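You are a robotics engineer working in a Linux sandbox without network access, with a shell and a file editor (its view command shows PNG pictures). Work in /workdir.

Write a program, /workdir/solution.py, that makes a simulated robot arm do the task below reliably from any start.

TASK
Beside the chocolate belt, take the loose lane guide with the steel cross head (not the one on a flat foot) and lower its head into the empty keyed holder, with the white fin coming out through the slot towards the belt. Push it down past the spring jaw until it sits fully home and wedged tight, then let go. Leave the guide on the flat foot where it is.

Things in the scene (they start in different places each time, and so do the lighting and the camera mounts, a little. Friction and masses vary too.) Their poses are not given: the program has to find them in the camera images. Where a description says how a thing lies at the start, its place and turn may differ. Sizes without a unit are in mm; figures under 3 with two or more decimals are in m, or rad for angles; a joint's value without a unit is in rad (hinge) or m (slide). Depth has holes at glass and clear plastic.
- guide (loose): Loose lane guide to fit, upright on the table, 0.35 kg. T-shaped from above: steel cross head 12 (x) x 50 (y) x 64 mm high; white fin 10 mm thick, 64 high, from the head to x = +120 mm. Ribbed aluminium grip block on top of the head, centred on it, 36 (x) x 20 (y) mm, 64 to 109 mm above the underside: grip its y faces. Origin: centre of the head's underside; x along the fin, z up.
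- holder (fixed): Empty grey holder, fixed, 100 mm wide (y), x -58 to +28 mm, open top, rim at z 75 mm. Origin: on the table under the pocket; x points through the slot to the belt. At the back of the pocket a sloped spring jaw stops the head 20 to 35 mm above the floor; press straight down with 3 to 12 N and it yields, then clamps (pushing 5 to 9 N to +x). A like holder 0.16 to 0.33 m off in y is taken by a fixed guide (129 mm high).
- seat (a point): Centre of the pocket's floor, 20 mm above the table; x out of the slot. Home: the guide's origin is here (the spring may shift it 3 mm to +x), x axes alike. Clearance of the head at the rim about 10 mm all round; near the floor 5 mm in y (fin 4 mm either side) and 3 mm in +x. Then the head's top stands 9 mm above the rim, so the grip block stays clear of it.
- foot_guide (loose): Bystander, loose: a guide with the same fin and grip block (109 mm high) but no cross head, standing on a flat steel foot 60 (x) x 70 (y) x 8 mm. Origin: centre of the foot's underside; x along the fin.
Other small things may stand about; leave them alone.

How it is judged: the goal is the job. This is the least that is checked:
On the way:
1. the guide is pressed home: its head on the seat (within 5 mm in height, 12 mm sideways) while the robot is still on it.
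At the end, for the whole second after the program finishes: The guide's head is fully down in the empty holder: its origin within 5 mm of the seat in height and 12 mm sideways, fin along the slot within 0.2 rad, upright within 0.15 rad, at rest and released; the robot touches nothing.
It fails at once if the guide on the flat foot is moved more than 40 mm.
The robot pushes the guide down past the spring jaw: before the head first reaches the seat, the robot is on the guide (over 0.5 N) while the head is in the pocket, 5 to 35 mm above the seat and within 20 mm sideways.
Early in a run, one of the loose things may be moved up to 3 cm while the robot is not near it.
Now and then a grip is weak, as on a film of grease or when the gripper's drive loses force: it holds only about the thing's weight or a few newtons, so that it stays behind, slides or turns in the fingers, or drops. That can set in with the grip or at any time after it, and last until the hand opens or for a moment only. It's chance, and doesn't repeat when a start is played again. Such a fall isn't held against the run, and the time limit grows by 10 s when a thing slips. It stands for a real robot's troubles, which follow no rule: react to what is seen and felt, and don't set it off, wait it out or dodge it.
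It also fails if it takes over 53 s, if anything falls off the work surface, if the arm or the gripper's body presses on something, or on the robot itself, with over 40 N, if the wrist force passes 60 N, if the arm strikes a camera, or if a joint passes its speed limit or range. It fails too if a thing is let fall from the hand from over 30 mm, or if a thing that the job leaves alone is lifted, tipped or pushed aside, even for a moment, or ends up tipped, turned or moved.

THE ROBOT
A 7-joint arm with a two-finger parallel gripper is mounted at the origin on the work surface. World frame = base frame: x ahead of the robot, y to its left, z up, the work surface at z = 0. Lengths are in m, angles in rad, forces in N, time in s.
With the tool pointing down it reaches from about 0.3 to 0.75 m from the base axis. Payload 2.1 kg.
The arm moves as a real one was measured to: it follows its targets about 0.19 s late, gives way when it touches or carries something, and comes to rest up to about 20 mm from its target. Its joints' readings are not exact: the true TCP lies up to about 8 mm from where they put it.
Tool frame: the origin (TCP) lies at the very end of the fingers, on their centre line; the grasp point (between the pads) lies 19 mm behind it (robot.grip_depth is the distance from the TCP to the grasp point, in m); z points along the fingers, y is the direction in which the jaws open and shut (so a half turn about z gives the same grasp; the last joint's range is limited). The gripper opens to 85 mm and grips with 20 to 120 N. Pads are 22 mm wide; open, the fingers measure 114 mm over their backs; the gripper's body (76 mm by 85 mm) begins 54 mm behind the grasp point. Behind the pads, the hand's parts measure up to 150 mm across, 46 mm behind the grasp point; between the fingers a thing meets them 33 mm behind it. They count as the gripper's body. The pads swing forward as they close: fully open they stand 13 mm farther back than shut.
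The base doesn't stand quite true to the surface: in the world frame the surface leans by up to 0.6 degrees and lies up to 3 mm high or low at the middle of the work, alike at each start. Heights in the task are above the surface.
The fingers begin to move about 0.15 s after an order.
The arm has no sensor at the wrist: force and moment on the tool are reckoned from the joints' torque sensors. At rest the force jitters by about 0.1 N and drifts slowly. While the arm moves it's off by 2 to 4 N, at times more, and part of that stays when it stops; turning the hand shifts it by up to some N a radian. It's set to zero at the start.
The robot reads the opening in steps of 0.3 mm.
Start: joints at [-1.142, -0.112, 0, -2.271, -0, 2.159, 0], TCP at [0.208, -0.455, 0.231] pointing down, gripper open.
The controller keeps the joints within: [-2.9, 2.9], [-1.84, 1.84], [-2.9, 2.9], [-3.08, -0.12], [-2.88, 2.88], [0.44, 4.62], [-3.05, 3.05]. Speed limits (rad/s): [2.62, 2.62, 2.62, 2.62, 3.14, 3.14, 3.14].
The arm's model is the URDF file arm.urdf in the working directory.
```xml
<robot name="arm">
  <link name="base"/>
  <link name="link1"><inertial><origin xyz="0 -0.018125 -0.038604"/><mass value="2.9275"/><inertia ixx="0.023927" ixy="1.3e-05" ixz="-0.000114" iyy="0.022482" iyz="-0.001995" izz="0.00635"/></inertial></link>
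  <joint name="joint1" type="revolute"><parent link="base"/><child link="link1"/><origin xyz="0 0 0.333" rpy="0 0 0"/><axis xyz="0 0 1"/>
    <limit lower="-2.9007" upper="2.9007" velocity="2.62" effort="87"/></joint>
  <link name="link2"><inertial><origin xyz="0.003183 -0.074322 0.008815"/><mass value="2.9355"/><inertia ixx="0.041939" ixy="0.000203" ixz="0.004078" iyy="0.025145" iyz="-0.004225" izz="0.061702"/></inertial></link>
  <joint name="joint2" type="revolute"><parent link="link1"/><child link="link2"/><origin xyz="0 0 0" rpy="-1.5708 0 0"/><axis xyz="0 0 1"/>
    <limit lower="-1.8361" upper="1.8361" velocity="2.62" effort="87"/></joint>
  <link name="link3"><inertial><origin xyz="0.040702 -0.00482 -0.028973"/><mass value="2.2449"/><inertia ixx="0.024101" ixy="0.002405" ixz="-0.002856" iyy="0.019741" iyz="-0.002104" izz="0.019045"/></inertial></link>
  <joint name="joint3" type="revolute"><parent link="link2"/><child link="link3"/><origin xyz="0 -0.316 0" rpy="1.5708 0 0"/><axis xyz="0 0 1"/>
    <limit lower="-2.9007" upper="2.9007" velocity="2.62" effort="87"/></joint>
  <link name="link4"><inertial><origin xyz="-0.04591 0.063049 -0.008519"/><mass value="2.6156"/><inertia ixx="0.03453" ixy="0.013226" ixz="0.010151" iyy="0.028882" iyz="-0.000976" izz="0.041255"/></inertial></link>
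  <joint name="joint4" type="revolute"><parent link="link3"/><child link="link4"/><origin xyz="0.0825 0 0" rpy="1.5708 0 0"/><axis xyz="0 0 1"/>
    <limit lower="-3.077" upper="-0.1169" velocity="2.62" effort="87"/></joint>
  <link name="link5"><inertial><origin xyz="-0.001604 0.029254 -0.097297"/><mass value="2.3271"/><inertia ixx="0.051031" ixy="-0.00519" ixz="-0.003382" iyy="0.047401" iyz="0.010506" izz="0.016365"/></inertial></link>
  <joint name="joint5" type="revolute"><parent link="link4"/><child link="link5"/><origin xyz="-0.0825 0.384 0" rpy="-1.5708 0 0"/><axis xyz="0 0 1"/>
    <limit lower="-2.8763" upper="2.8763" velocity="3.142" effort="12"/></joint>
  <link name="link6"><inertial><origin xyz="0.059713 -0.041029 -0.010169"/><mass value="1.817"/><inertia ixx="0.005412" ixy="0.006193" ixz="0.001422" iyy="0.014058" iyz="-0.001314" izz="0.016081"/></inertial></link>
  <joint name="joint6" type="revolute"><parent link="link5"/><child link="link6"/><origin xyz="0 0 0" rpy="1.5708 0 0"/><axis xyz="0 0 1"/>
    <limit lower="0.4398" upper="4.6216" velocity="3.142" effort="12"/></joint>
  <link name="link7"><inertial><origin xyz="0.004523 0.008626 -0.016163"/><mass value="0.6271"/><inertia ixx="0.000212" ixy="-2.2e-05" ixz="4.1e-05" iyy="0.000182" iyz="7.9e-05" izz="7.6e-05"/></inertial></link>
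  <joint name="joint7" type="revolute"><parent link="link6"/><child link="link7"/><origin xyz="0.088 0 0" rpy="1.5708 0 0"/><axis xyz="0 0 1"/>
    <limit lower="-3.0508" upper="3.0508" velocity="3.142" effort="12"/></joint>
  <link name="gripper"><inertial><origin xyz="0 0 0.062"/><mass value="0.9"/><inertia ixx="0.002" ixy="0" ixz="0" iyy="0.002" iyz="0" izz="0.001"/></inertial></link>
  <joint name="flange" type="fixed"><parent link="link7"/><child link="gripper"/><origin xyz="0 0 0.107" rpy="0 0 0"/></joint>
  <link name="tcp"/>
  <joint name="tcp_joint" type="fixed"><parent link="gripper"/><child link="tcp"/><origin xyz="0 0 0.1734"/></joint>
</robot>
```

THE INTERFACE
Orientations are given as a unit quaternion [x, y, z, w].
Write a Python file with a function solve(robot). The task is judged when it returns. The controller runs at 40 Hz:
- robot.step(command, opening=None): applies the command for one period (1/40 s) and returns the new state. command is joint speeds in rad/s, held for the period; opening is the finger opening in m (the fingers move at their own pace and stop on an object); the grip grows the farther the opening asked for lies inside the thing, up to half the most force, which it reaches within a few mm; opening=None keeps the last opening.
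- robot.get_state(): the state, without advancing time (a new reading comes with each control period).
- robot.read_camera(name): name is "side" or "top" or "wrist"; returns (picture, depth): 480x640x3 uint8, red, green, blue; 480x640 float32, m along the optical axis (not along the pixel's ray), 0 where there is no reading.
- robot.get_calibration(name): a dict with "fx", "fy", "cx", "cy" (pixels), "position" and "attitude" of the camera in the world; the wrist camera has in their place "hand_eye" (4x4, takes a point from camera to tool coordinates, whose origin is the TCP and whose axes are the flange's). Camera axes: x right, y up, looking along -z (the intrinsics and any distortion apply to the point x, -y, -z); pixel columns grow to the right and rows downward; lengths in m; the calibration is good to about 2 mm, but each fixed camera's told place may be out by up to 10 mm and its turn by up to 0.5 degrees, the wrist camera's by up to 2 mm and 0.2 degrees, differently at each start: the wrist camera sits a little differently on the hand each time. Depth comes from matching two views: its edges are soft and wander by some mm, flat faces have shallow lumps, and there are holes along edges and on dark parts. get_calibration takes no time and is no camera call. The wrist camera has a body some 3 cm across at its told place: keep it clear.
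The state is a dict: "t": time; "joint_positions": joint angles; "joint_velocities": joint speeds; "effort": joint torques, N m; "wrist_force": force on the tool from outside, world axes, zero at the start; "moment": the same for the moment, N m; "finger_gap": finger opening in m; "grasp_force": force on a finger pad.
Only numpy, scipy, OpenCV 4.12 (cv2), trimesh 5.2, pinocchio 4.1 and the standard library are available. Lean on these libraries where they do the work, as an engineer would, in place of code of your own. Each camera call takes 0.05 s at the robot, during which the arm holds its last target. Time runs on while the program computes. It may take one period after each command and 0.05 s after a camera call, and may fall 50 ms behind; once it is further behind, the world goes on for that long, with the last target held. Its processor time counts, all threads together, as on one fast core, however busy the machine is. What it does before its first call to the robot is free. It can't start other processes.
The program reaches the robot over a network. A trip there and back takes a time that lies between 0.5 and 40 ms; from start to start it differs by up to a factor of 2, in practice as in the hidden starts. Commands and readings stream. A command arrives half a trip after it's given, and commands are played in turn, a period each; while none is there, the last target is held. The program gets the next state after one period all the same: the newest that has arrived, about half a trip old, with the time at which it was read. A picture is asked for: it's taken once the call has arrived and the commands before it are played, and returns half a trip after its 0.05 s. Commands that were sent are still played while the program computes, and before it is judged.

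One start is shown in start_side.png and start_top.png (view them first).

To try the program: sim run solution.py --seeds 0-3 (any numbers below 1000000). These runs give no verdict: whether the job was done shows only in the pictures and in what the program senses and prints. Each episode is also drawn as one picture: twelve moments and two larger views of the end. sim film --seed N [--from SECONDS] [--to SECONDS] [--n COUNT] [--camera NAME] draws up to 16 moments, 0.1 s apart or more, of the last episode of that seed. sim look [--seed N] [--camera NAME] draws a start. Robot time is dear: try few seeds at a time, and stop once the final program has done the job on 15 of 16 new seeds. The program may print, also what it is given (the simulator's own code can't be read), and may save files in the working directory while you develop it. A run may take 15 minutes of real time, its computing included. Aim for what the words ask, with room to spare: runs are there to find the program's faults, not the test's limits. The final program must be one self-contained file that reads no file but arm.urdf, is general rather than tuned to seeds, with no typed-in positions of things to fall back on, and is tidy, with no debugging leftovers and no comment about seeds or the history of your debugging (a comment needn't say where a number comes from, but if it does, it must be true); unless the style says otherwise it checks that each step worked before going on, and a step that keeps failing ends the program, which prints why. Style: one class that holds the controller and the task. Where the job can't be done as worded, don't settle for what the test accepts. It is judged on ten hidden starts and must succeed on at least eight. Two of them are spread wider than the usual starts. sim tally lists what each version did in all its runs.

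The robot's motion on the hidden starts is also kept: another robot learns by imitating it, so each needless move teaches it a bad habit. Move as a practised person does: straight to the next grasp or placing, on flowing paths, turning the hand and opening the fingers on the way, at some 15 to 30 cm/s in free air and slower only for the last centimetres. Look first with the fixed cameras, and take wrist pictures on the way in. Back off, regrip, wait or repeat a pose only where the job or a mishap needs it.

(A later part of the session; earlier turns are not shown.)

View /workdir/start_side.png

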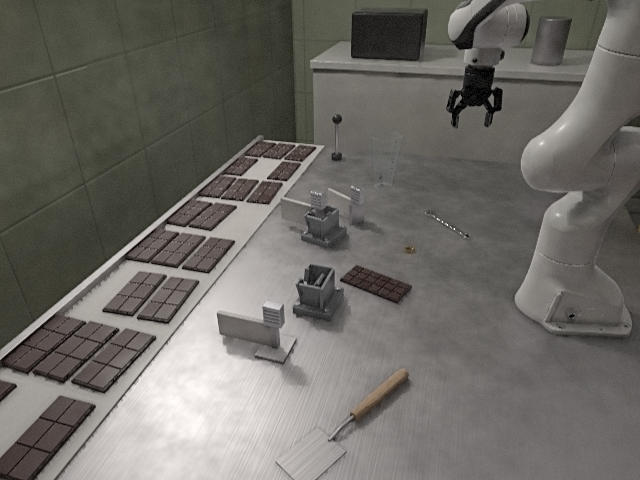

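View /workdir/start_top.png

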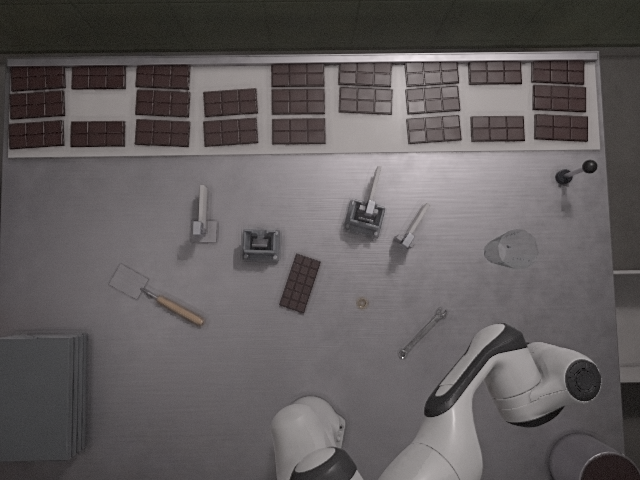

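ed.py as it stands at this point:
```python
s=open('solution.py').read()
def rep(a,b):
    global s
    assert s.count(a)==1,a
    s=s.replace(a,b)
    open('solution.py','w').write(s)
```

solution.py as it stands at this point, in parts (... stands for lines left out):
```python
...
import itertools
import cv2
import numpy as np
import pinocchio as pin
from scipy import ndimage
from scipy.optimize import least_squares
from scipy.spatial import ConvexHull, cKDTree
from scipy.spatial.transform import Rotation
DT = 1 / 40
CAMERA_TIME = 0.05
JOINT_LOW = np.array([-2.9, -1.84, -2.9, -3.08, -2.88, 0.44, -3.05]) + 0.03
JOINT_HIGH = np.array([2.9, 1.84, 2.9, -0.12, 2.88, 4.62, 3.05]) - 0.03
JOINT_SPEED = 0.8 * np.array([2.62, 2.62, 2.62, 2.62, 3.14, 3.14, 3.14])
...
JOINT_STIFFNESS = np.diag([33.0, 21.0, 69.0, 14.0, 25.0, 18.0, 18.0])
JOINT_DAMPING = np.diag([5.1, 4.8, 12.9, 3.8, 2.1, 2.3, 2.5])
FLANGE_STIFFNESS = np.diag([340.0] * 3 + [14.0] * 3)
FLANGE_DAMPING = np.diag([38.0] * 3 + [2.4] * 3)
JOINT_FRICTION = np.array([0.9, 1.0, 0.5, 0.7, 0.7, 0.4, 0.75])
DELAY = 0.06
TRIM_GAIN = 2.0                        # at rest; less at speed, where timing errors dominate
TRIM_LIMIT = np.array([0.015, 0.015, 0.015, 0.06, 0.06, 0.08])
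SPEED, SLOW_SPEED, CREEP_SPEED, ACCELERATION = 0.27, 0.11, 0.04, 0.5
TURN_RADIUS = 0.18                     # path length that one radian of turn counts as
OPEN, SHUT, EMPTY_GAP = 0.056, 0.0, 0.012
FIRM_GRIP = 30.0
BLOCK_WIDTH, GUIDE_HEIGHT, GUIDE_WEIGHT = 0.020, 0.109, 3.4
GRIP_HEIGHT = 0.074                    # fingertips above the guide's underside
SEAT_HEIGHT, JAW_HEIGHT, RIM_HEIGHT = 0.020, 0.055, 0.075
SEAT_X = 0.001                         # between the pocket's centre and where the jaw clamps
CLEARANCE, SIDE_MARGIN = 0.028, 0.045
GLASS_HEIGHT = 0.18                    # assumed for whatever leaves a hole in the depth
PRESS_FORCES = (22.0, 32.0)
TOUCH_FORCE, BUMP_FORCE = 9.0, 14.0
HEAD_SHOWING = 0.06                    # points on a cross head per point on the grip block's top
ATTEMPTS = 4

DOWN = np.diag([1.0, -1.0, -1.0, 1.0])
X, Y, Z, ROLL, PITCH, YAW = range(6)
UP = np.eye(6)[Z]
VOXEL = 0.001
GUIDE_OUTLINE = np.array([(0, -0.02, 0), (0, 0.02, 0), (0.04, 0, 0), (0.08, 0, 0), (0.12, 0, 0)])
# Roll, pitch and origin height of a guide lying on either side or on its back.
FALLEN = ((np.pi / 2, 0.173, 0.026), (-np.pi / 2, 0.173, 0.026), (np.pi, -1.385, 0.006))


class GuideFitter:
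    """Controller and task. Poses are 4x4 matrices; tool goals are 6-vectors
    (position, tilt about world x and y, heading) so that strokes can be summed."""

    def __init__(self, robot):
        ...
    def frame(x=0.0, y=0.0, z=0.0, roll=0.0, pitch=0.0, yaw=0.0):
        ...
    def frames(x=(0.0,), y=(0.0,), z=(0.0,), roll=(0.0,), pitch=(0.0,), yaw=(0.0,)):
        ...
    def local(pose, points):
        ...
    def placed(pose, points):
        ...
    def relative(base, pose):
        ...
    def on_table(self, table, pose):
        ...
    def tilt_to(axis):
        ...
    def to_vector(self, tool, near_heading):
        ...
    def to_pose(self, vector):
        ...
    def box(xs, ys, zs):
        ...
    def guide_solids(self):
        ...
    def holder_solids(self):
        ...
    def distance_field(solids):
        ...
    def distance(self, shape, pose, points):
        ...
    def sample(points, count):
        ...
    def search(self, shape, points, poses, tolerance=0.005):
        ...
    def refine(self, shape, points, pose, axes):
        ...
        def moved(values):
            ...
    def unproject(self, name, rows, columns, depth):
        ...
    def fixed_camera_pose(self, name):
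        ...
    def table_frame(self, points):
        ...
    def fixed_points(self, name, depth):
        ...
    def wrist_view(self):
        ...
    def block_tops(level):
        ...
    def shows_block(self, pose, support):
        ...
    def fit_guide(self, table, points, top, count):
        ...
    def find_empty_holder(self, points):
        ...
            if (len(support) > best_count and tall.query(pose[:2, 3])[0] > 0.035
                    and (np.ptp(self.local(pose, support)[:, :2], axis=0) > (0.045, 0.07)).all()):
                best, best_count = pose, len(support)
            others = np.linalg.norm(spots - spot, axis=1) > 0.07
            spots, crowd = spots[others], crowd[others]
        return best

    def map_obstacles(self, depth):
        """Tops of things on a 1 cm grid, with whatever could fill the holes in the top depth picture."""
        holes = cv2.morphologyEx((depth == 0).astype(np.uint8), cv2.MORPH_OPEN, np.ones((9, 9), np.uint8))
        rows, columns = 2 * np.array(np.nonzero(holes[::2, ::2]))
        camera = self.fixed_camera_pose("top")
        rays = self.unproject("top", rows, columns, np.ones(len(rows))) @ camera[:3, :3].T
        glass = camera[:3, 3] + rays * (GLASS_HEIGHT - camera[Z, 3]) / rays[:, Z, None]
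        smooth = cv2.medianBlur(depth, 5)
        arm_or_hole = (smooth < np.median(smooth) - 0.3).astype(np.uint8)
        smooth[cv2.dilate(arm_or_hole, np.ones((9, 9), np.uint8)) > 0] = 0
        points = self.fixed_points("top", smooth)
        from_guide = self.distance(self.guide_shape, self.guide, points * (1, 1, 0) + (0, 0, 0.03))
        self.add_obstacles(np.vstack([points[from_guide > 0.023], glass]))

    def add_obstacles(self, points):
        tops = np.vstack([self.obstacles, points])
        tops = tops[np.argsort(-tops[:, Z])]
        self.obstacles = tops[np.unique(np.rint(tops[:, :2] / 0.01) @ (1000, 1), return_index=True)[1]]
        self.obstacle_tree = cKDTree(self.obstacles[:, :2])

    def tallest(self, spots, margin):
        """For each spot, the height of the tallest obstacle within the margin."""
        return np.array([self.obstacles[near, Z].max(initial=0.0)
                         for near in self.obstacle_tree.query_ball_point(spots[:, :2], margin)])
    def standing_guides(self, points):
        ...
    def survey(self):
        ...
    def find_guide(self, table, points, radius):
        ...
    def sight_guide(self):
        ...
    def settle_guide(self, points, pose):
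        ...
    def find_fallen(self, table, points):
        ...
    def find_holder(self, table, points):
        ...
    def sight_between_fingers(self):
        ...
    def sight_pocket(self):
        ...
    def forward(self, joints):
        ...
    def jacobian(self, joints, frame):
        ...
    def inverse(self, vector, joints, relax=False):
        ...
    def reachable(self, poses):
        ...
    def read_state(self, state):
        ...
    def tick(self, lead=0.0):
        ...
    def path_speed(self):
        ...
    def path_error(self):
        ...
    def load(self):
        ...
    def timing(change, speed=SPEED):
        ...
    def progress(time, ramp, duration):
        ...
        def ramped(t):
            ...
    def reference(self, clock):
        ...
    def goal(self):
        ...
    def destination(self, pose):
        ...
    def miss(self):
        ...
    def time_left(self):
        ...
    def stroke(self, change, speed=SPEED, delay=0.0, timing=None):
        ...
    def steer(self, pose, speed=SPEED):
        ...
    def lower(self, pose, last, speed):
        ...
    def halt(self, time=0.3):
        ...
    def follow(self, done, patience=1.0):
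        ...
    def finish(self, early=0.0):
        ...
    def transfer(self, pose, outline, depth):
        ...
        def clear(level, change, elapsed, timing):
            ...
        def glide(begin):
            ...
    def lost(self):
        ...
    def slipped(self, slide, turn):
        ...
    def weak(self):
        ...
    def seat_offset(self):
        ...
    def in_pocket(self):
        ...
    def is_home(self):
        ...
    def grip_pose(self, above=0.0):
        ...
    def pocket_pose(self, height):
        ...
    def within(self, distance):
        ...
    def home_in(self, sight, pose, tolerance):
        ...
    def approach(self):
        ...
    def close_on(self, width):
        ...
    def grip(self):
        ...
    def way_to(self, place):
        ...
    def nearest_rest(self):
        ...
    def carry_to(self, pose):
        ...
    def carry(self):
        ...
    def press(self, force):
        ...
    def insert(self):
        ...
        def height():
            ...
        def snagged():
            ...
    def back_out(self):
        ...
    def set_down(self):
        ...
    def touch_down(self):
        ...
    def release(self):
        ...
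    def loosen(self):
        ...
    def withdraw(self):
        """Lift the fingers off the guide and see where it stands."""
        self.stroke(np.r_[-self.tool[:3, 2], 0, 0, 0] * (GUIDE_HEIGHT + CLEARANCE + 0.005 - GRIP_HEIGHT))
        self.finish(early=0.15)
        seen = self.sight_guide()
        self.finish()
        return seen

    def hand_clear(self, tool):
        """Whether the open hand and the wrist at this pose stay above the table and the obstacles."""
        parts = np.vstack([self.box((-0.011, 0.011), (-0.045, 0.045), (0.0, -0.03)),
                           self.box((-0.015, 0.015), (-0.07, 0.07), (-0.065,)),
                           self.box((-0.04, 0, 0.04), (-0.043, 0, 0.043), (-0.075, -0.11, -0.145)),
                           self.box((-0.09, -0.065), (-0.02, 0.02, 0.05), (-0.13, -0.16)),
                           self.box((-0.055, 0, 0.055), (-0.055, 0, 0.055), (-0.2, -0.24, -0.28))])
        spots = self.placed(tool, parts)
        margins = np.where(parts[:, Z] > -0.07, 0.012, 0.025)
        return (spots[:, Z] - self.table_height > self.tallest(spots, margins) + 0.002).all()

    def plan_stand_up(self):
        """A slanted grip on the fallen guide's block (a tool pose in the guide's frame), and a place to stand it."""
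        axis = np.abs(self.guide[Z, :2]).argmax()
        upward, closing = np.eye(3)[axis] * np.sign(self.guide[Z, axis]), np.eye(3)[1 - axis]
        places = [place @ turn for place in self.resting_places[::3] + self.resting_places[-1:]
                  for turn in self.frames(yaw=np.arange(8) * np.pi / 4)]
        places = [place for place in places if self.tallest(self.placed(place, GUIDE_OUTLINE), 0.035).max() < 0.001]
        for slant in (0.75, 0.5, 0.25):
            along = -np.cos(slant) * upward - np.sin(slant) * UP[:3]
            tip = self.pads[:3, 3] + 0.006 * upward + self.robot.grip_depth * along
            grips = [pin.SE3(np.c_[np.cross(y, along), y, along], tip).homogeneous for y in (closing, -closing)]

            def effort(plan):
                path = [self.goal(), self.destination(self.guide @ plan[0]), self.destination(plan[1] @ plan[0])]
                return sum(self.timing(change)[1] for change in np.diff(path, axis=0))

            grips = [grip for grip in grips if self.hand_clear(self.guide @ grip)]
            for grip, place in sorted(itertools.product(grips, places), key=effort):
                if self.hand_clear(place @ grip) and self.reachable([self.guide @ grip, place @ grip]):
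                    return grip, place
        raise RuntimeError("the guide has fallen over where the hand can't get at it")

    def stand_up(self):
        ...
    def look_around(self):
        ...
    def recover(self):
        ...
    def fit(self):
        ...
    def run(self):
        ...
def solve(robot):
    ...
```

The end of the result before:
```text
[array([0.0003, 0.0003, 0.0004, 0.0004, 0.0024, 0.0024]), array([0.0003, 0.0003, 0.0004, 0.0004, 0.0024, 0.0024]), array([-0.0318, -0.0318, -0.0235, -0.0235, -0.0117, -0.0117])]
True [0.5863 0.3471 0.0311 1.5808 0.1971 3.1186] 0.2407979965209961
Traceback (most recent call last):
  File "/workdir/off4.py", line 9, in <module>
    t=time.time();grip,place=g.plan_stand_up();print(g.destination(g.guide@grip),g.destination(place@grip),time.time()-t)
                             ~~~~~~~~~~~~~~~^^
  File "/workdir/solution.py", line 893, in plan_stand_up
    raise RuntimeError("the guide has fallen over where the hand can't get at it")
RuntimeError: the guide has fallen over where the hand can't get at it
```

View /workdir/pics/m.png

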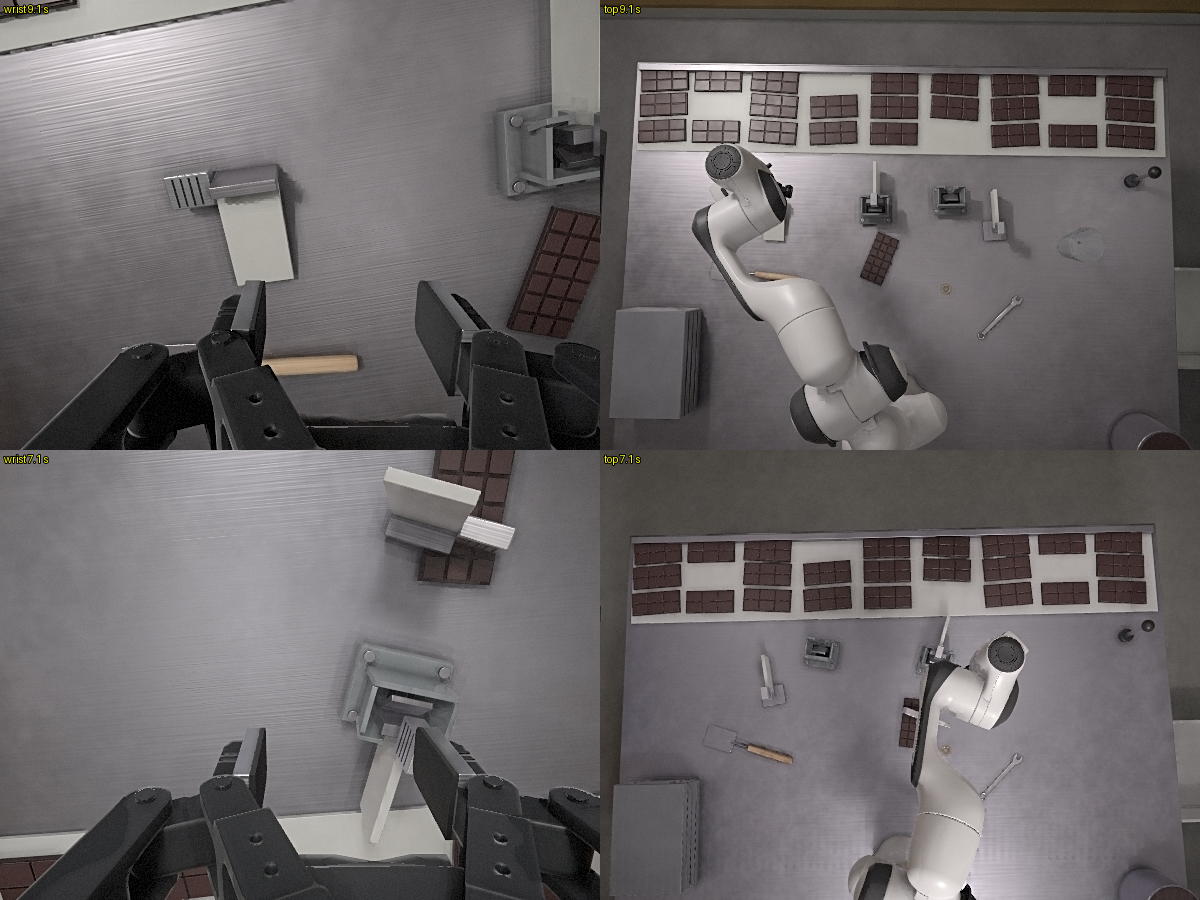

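```bash
cd /workdir; wc -l solution.py; sed -i 's/(np.pi, -1.385, 0.006)/(0.0, -1.385, 0.006)/' solution.py; cat > dbg.py <<'E'
import solution as S
for n in ('hand_clear','reachable'):
    def mk(n,f=None):
        f=getattr(S.GuideFitter,n)
        def w(s,a):
            r=f(s,a);print(n,r,s.destination(a) if n=='hand_clear' else '');return r
        setattr(S.GuideFitter,n,w)
    mk(n)
f=S.GuideFitter.plan_stand_up
def w(s):
    o=s.obstacles;p=s.resting_places[0];print(p[:3,3],o[((o[:,:2]-p[:2,3])**2).sum(1)<.12**2]);return f(s)
S.GuideFitter.plan_stand_up=w
exec(open('off4.py').read())
E
python3 dbg.py 629b 2>&1 | head -70
```

```text
994 solution.py
[array([0.0003, 0.0003, 0.0004, 0.0004, 0.0024, 0.0024]), array([0.0003, 0.0003, 0.0004, 0.0004, 0.0024, 0.0024]), array([0.0001, 0.0001, 0.0001, 0.0001, 0.006 , 0.006 ])]
True [0.5863 0.3471 0.0311 1.5808 0.1971 3.1186] 0.21787762641906738
[0.5383 0.3851 0.    ] [[0.5606 0.4231 0.0184]
 [0.5675 0.3942 0.0334]
 [0.5709 0.4042 0.0277]
 [0.5706 0.4094 0.0291]
 [0.5653 0.4183 0.0261]
 [0.5761 0.4124 0.0086]
 [0.5759 0.415  0.0094]]
Traceback (most recent call last):
  File "/workdir/dbg.py", line 13, in <module>
    exec(open('off4.py').read())
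    ~~~~^^^^^^^^^^^^^^^^^^^^^^^^
  File "<string>", line 9, in <module>
  File "/workdir/dbg.py", line 11, in w
    o=s.obstacles;p=s.resting_places[0];print(p[:3,3],o[((o[:,:2]-p[:2,3])**2).sum(1)<.12**2]);return f(s)
                                                                                                      ~^^^
TypeError: 'int' object is not callable
```

```bash
cd /workdir; python3 - <<'E'
from ed import rep
import ed
def between(a,b,new):
    s=ed.s;i=s.index(a);j=s.index(b,i);rep(s[i:j],new)
between("    def map_obstacles","    def add_obstacles",'''    def map_obstacles(self, depth):
        """Map all but the guide and the arm from the top picture, with whatever could fill its holes."""
        camera = self.fixed_camera_pose("top")

        def at_height(rays, height):
            return camera[:3, 3] + rays * (height - camera[Z, 3]) / rays[:, Z, None]

        kernel = np.ones((9, 9), np.uint8)
        rows, columns = np.nonzero(cv2.morphologyEx((depth == 0).astype(np.uint8), cv2.MORPH_OPEN, kernel))
        glass = at_height(self.unproject("top", rows, columns, np.ones(len(rows))) @ camera[:3, :3].T, GLASS_HEIGHT)
        smooth = cv2.medianBlur(depth, 5)
        arm_or_hole = (smooth < np.median(smooth) - 0.3).astype(np.uint8)
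        smooth[cv2.dilate(arm_or_hole, kernel) > 0] = 0
        points = self.fixed_points("top", smooth)
        from_guide = np.min([self.distance(self.guide_shape, self.guide, at_height(points - camera[:3, 3], height))
                             for height in (0.0, 0.03, 0.06, 0.085, GUIDE_HEIGHT)], axis=0)
        self.add_obstacles(np.vstack([points[from_guide > 0.016], glass]))

''')
rep('''    def add_obstacles(self, points):
''','''    def add_obstacles(self, points):
        """Keep the highest point in each cell of a 1 cm grid."""
''')
E
sed -i 's/^f=S.Guide/ff=S.Guide/; s/return f(s)$/return ff(s)/' dbg.py;  OMP_NUM_THREADS=1 python3 dbg.py 629b 57b6 2>&1 | head -70
```

View /workdir/pics/m.png

```text
[array([0.0003, 0.0003, 0.0004, 0.0004, 0.0024, 0.0024]), array([0.0003, 0.0003, 0.0004, 0.0004, 0.0024, 0.0024]), array([0.0001, 0.0001, 0.0001, 0.0001, 0.006 , 0.006 ])]
True [0.5863 0.3471 0.0311 1.5808 0.1971 3.1185] 0.2342073917388916
[0.5383 0.3851 0.    ] []
hand_clear False [ 0.5898  0.4269  0.0228 -0.7676 -0.1397 -1.6728]
hand_clear False [ 0.5898  0.4269  0.0228 -0.7676 -0.1397  1.4688]
hand_clear False [ 0.5904  0.4307  0.0201 -0.5171 -0.1677 -1.6454]
hand_clear False [ 0.5904  0.4307  0.0201 -0.5171 -0.1677  1.4962]
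hand_clear False [ 0.5908  0.435   0.0184 -0.2661 -0.1865 -1.6197]
hand_clear False [ 0.5908  0.435   0.0184 -0.2661 -0.1865  1.5219]
Traceback (most recent call last):
  File "/workdir/dbg.py", line 13, in <module>
    exec(open('off4.py').read())
    ~~~~^^^^^^^^^^^^^^^^^^^^^^^^
  File "<string>", line 9, in <module>
  File "/workdir/dbg.py", line 11, in w
    o=s.obstacles;p=s.resting_places[0];print(p[:3,3],o[((o[:,:2]-p[:2,3])**2).sum(1)<.12**2]);return ff(s)
                                                                                                      ~~^^^
  File "/workdir/solution.py", line 898, in plan_stand_up
    raise RuntimeError("the guide has fallen over where the hand can't get at it")
RuntimeError: the guide has fallen over where the hand can't get at it
```

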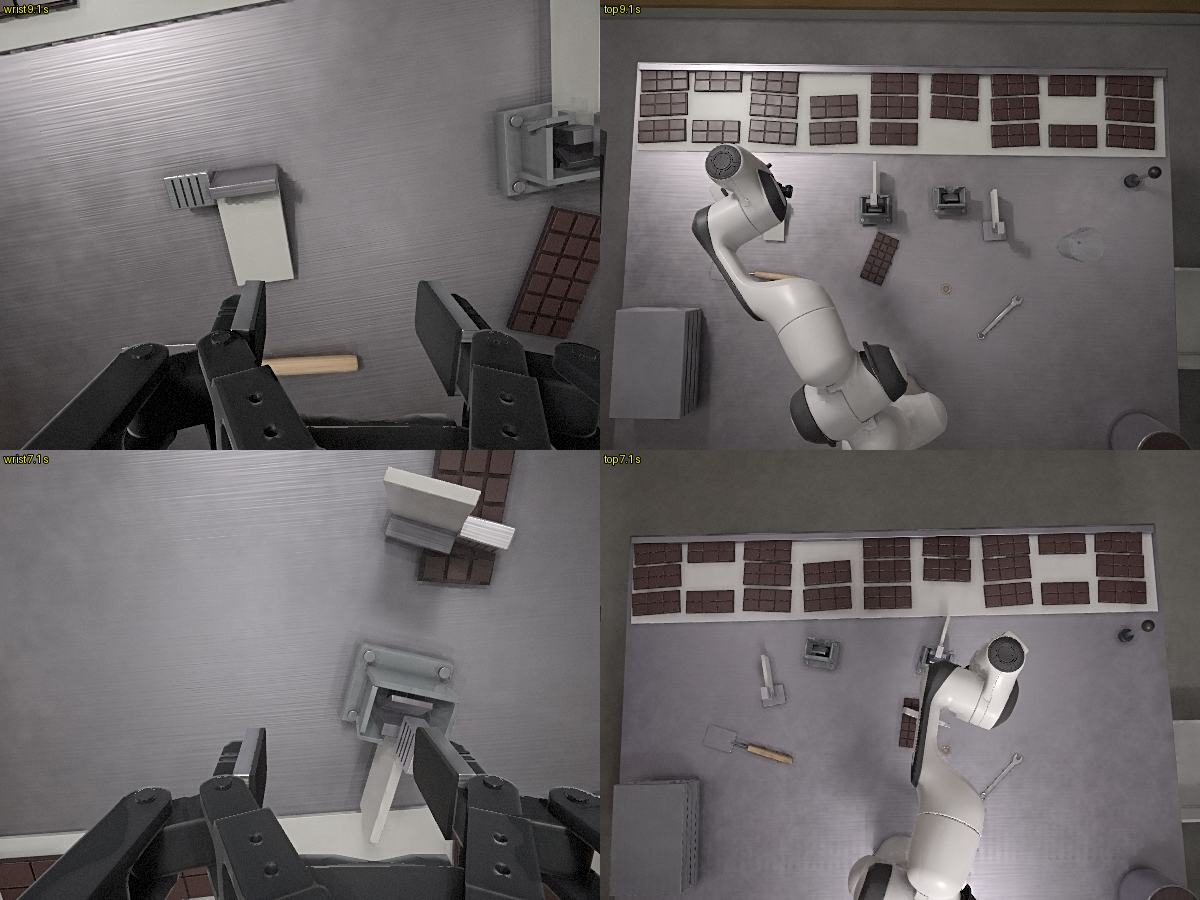

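```bash
cd /workdir; python3 - <<'E'
from ed import rep
rep("+ 0.006 * upward","+ 0.009 * upward")
rep("(-0.045, 0.045), (0.0, -0.03))","(-0.042, 0.042), (-0.004, -0.03))")
E
rm pics/m.png; OMP_NUM_THREADS=1 python3 dbg.py 629b 57b6 2>&1 | tail -40
```

```text
reachable False 
hand_clear True [ 0.5342  0.3875  0.08    0.413   0.7093 -0.5272]
reachable False 
hand_clear True [ 0.5337  0.3839  0.08   -0.2095  0.7936  0.2582]
reachable False 
hand_clear True [ 0.5337  0.3839  0.08   -0.2095  0.7936  0.2582]
reachable False 
hand_clear True [ 0.5359  0.3811  0.08   -0.7093  0.413   1.0435]
reachable False 
hand_clear True [ 0.5359  0.3811  0.08   -0.7093  0.413   1.0435]
reachable False 
hand_clear True [ 0.5395  0.3806  0.08   -0.7936 -0.2095  1.8289]
reachable False 
hand_clear True [ 0.5395  0.3806  0.08   -0.7936 -0.2095  1.8289]
reachable False 
hand_clear True [ 0.5423  0.3828  0.08   -0.413  -0.7093  2.6143]
reachable False 
hand_clear True [ 0.5423  0.3828  0.08   -0.413  -0.7093  2.6143]
reachable False 
hand_clear True [ 0.5428  0.3863  0.08    0.2095 -0.7936  3.3997]
reachable False 
hand_clear True [ 0.5428  0.3863  0.08    0.2095 -0.7936  3.3997]
reachable False 
hand_clear True [ 0.5898  0.4307  0.023  -0.5171 -0.1677 -1.6454]
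hand_clear True [ 0.5898  0.4307  0.023  -0.5171 -0.1677  1.4962]
hand_clear True [ 0.542   0.3915  0.0837  0.9254 -0.5388  1.0435]
reachable False 
hand_clear True [ 0.542   0.3915  0.0837  0.9254 -0.5388  1.0435]
reachable False 
hand_clear True [0.5364 0.3923 0.0837 1.0353 0.2734 1.8289]
reachable True 
[ 0.5898  0.4307  0.023  -0.5171 -0.1677  1.4962] [0.5364 0.3923 0.0837 1.0353 0.2734 1.8289] 0.1382291316986084
[array([0.0003, 0.0003, 0.0004, 0.0004, 0.0024, 0.0024]), array([0.0003, 0.0003, 0.0004, 0.0004, 0.0024, 0.0024]), array([0.0001, 0.0001, 0.0001, 0.0001, 0.006 , 0.006 ])]
True [ 0.405  -0.1319  0.0066  0.0561 -1.2918 -1.9979] 0.2163228988647461
[ 0.4609 -0.345   0.    ] []
hand_clear True [ 0.4333 -0.059   0.0241 -0.4442  0.1586  1.1939]
hand_clear True [ 0.4333 -0.059   0.0241 -0.4442  0.1586 -1.9477]
hand_clear True [ 0.461  -0.3403  0.08    0.8205 -0.0223  1.5436]
reachable True 
[ 0.4333 -0.059   0.0241 -0.4442  0.1586  1.1939] [ 0.461  -0.3403  0.08    0.8205 -0.0223  1.5436] 0.008493185043334961
```

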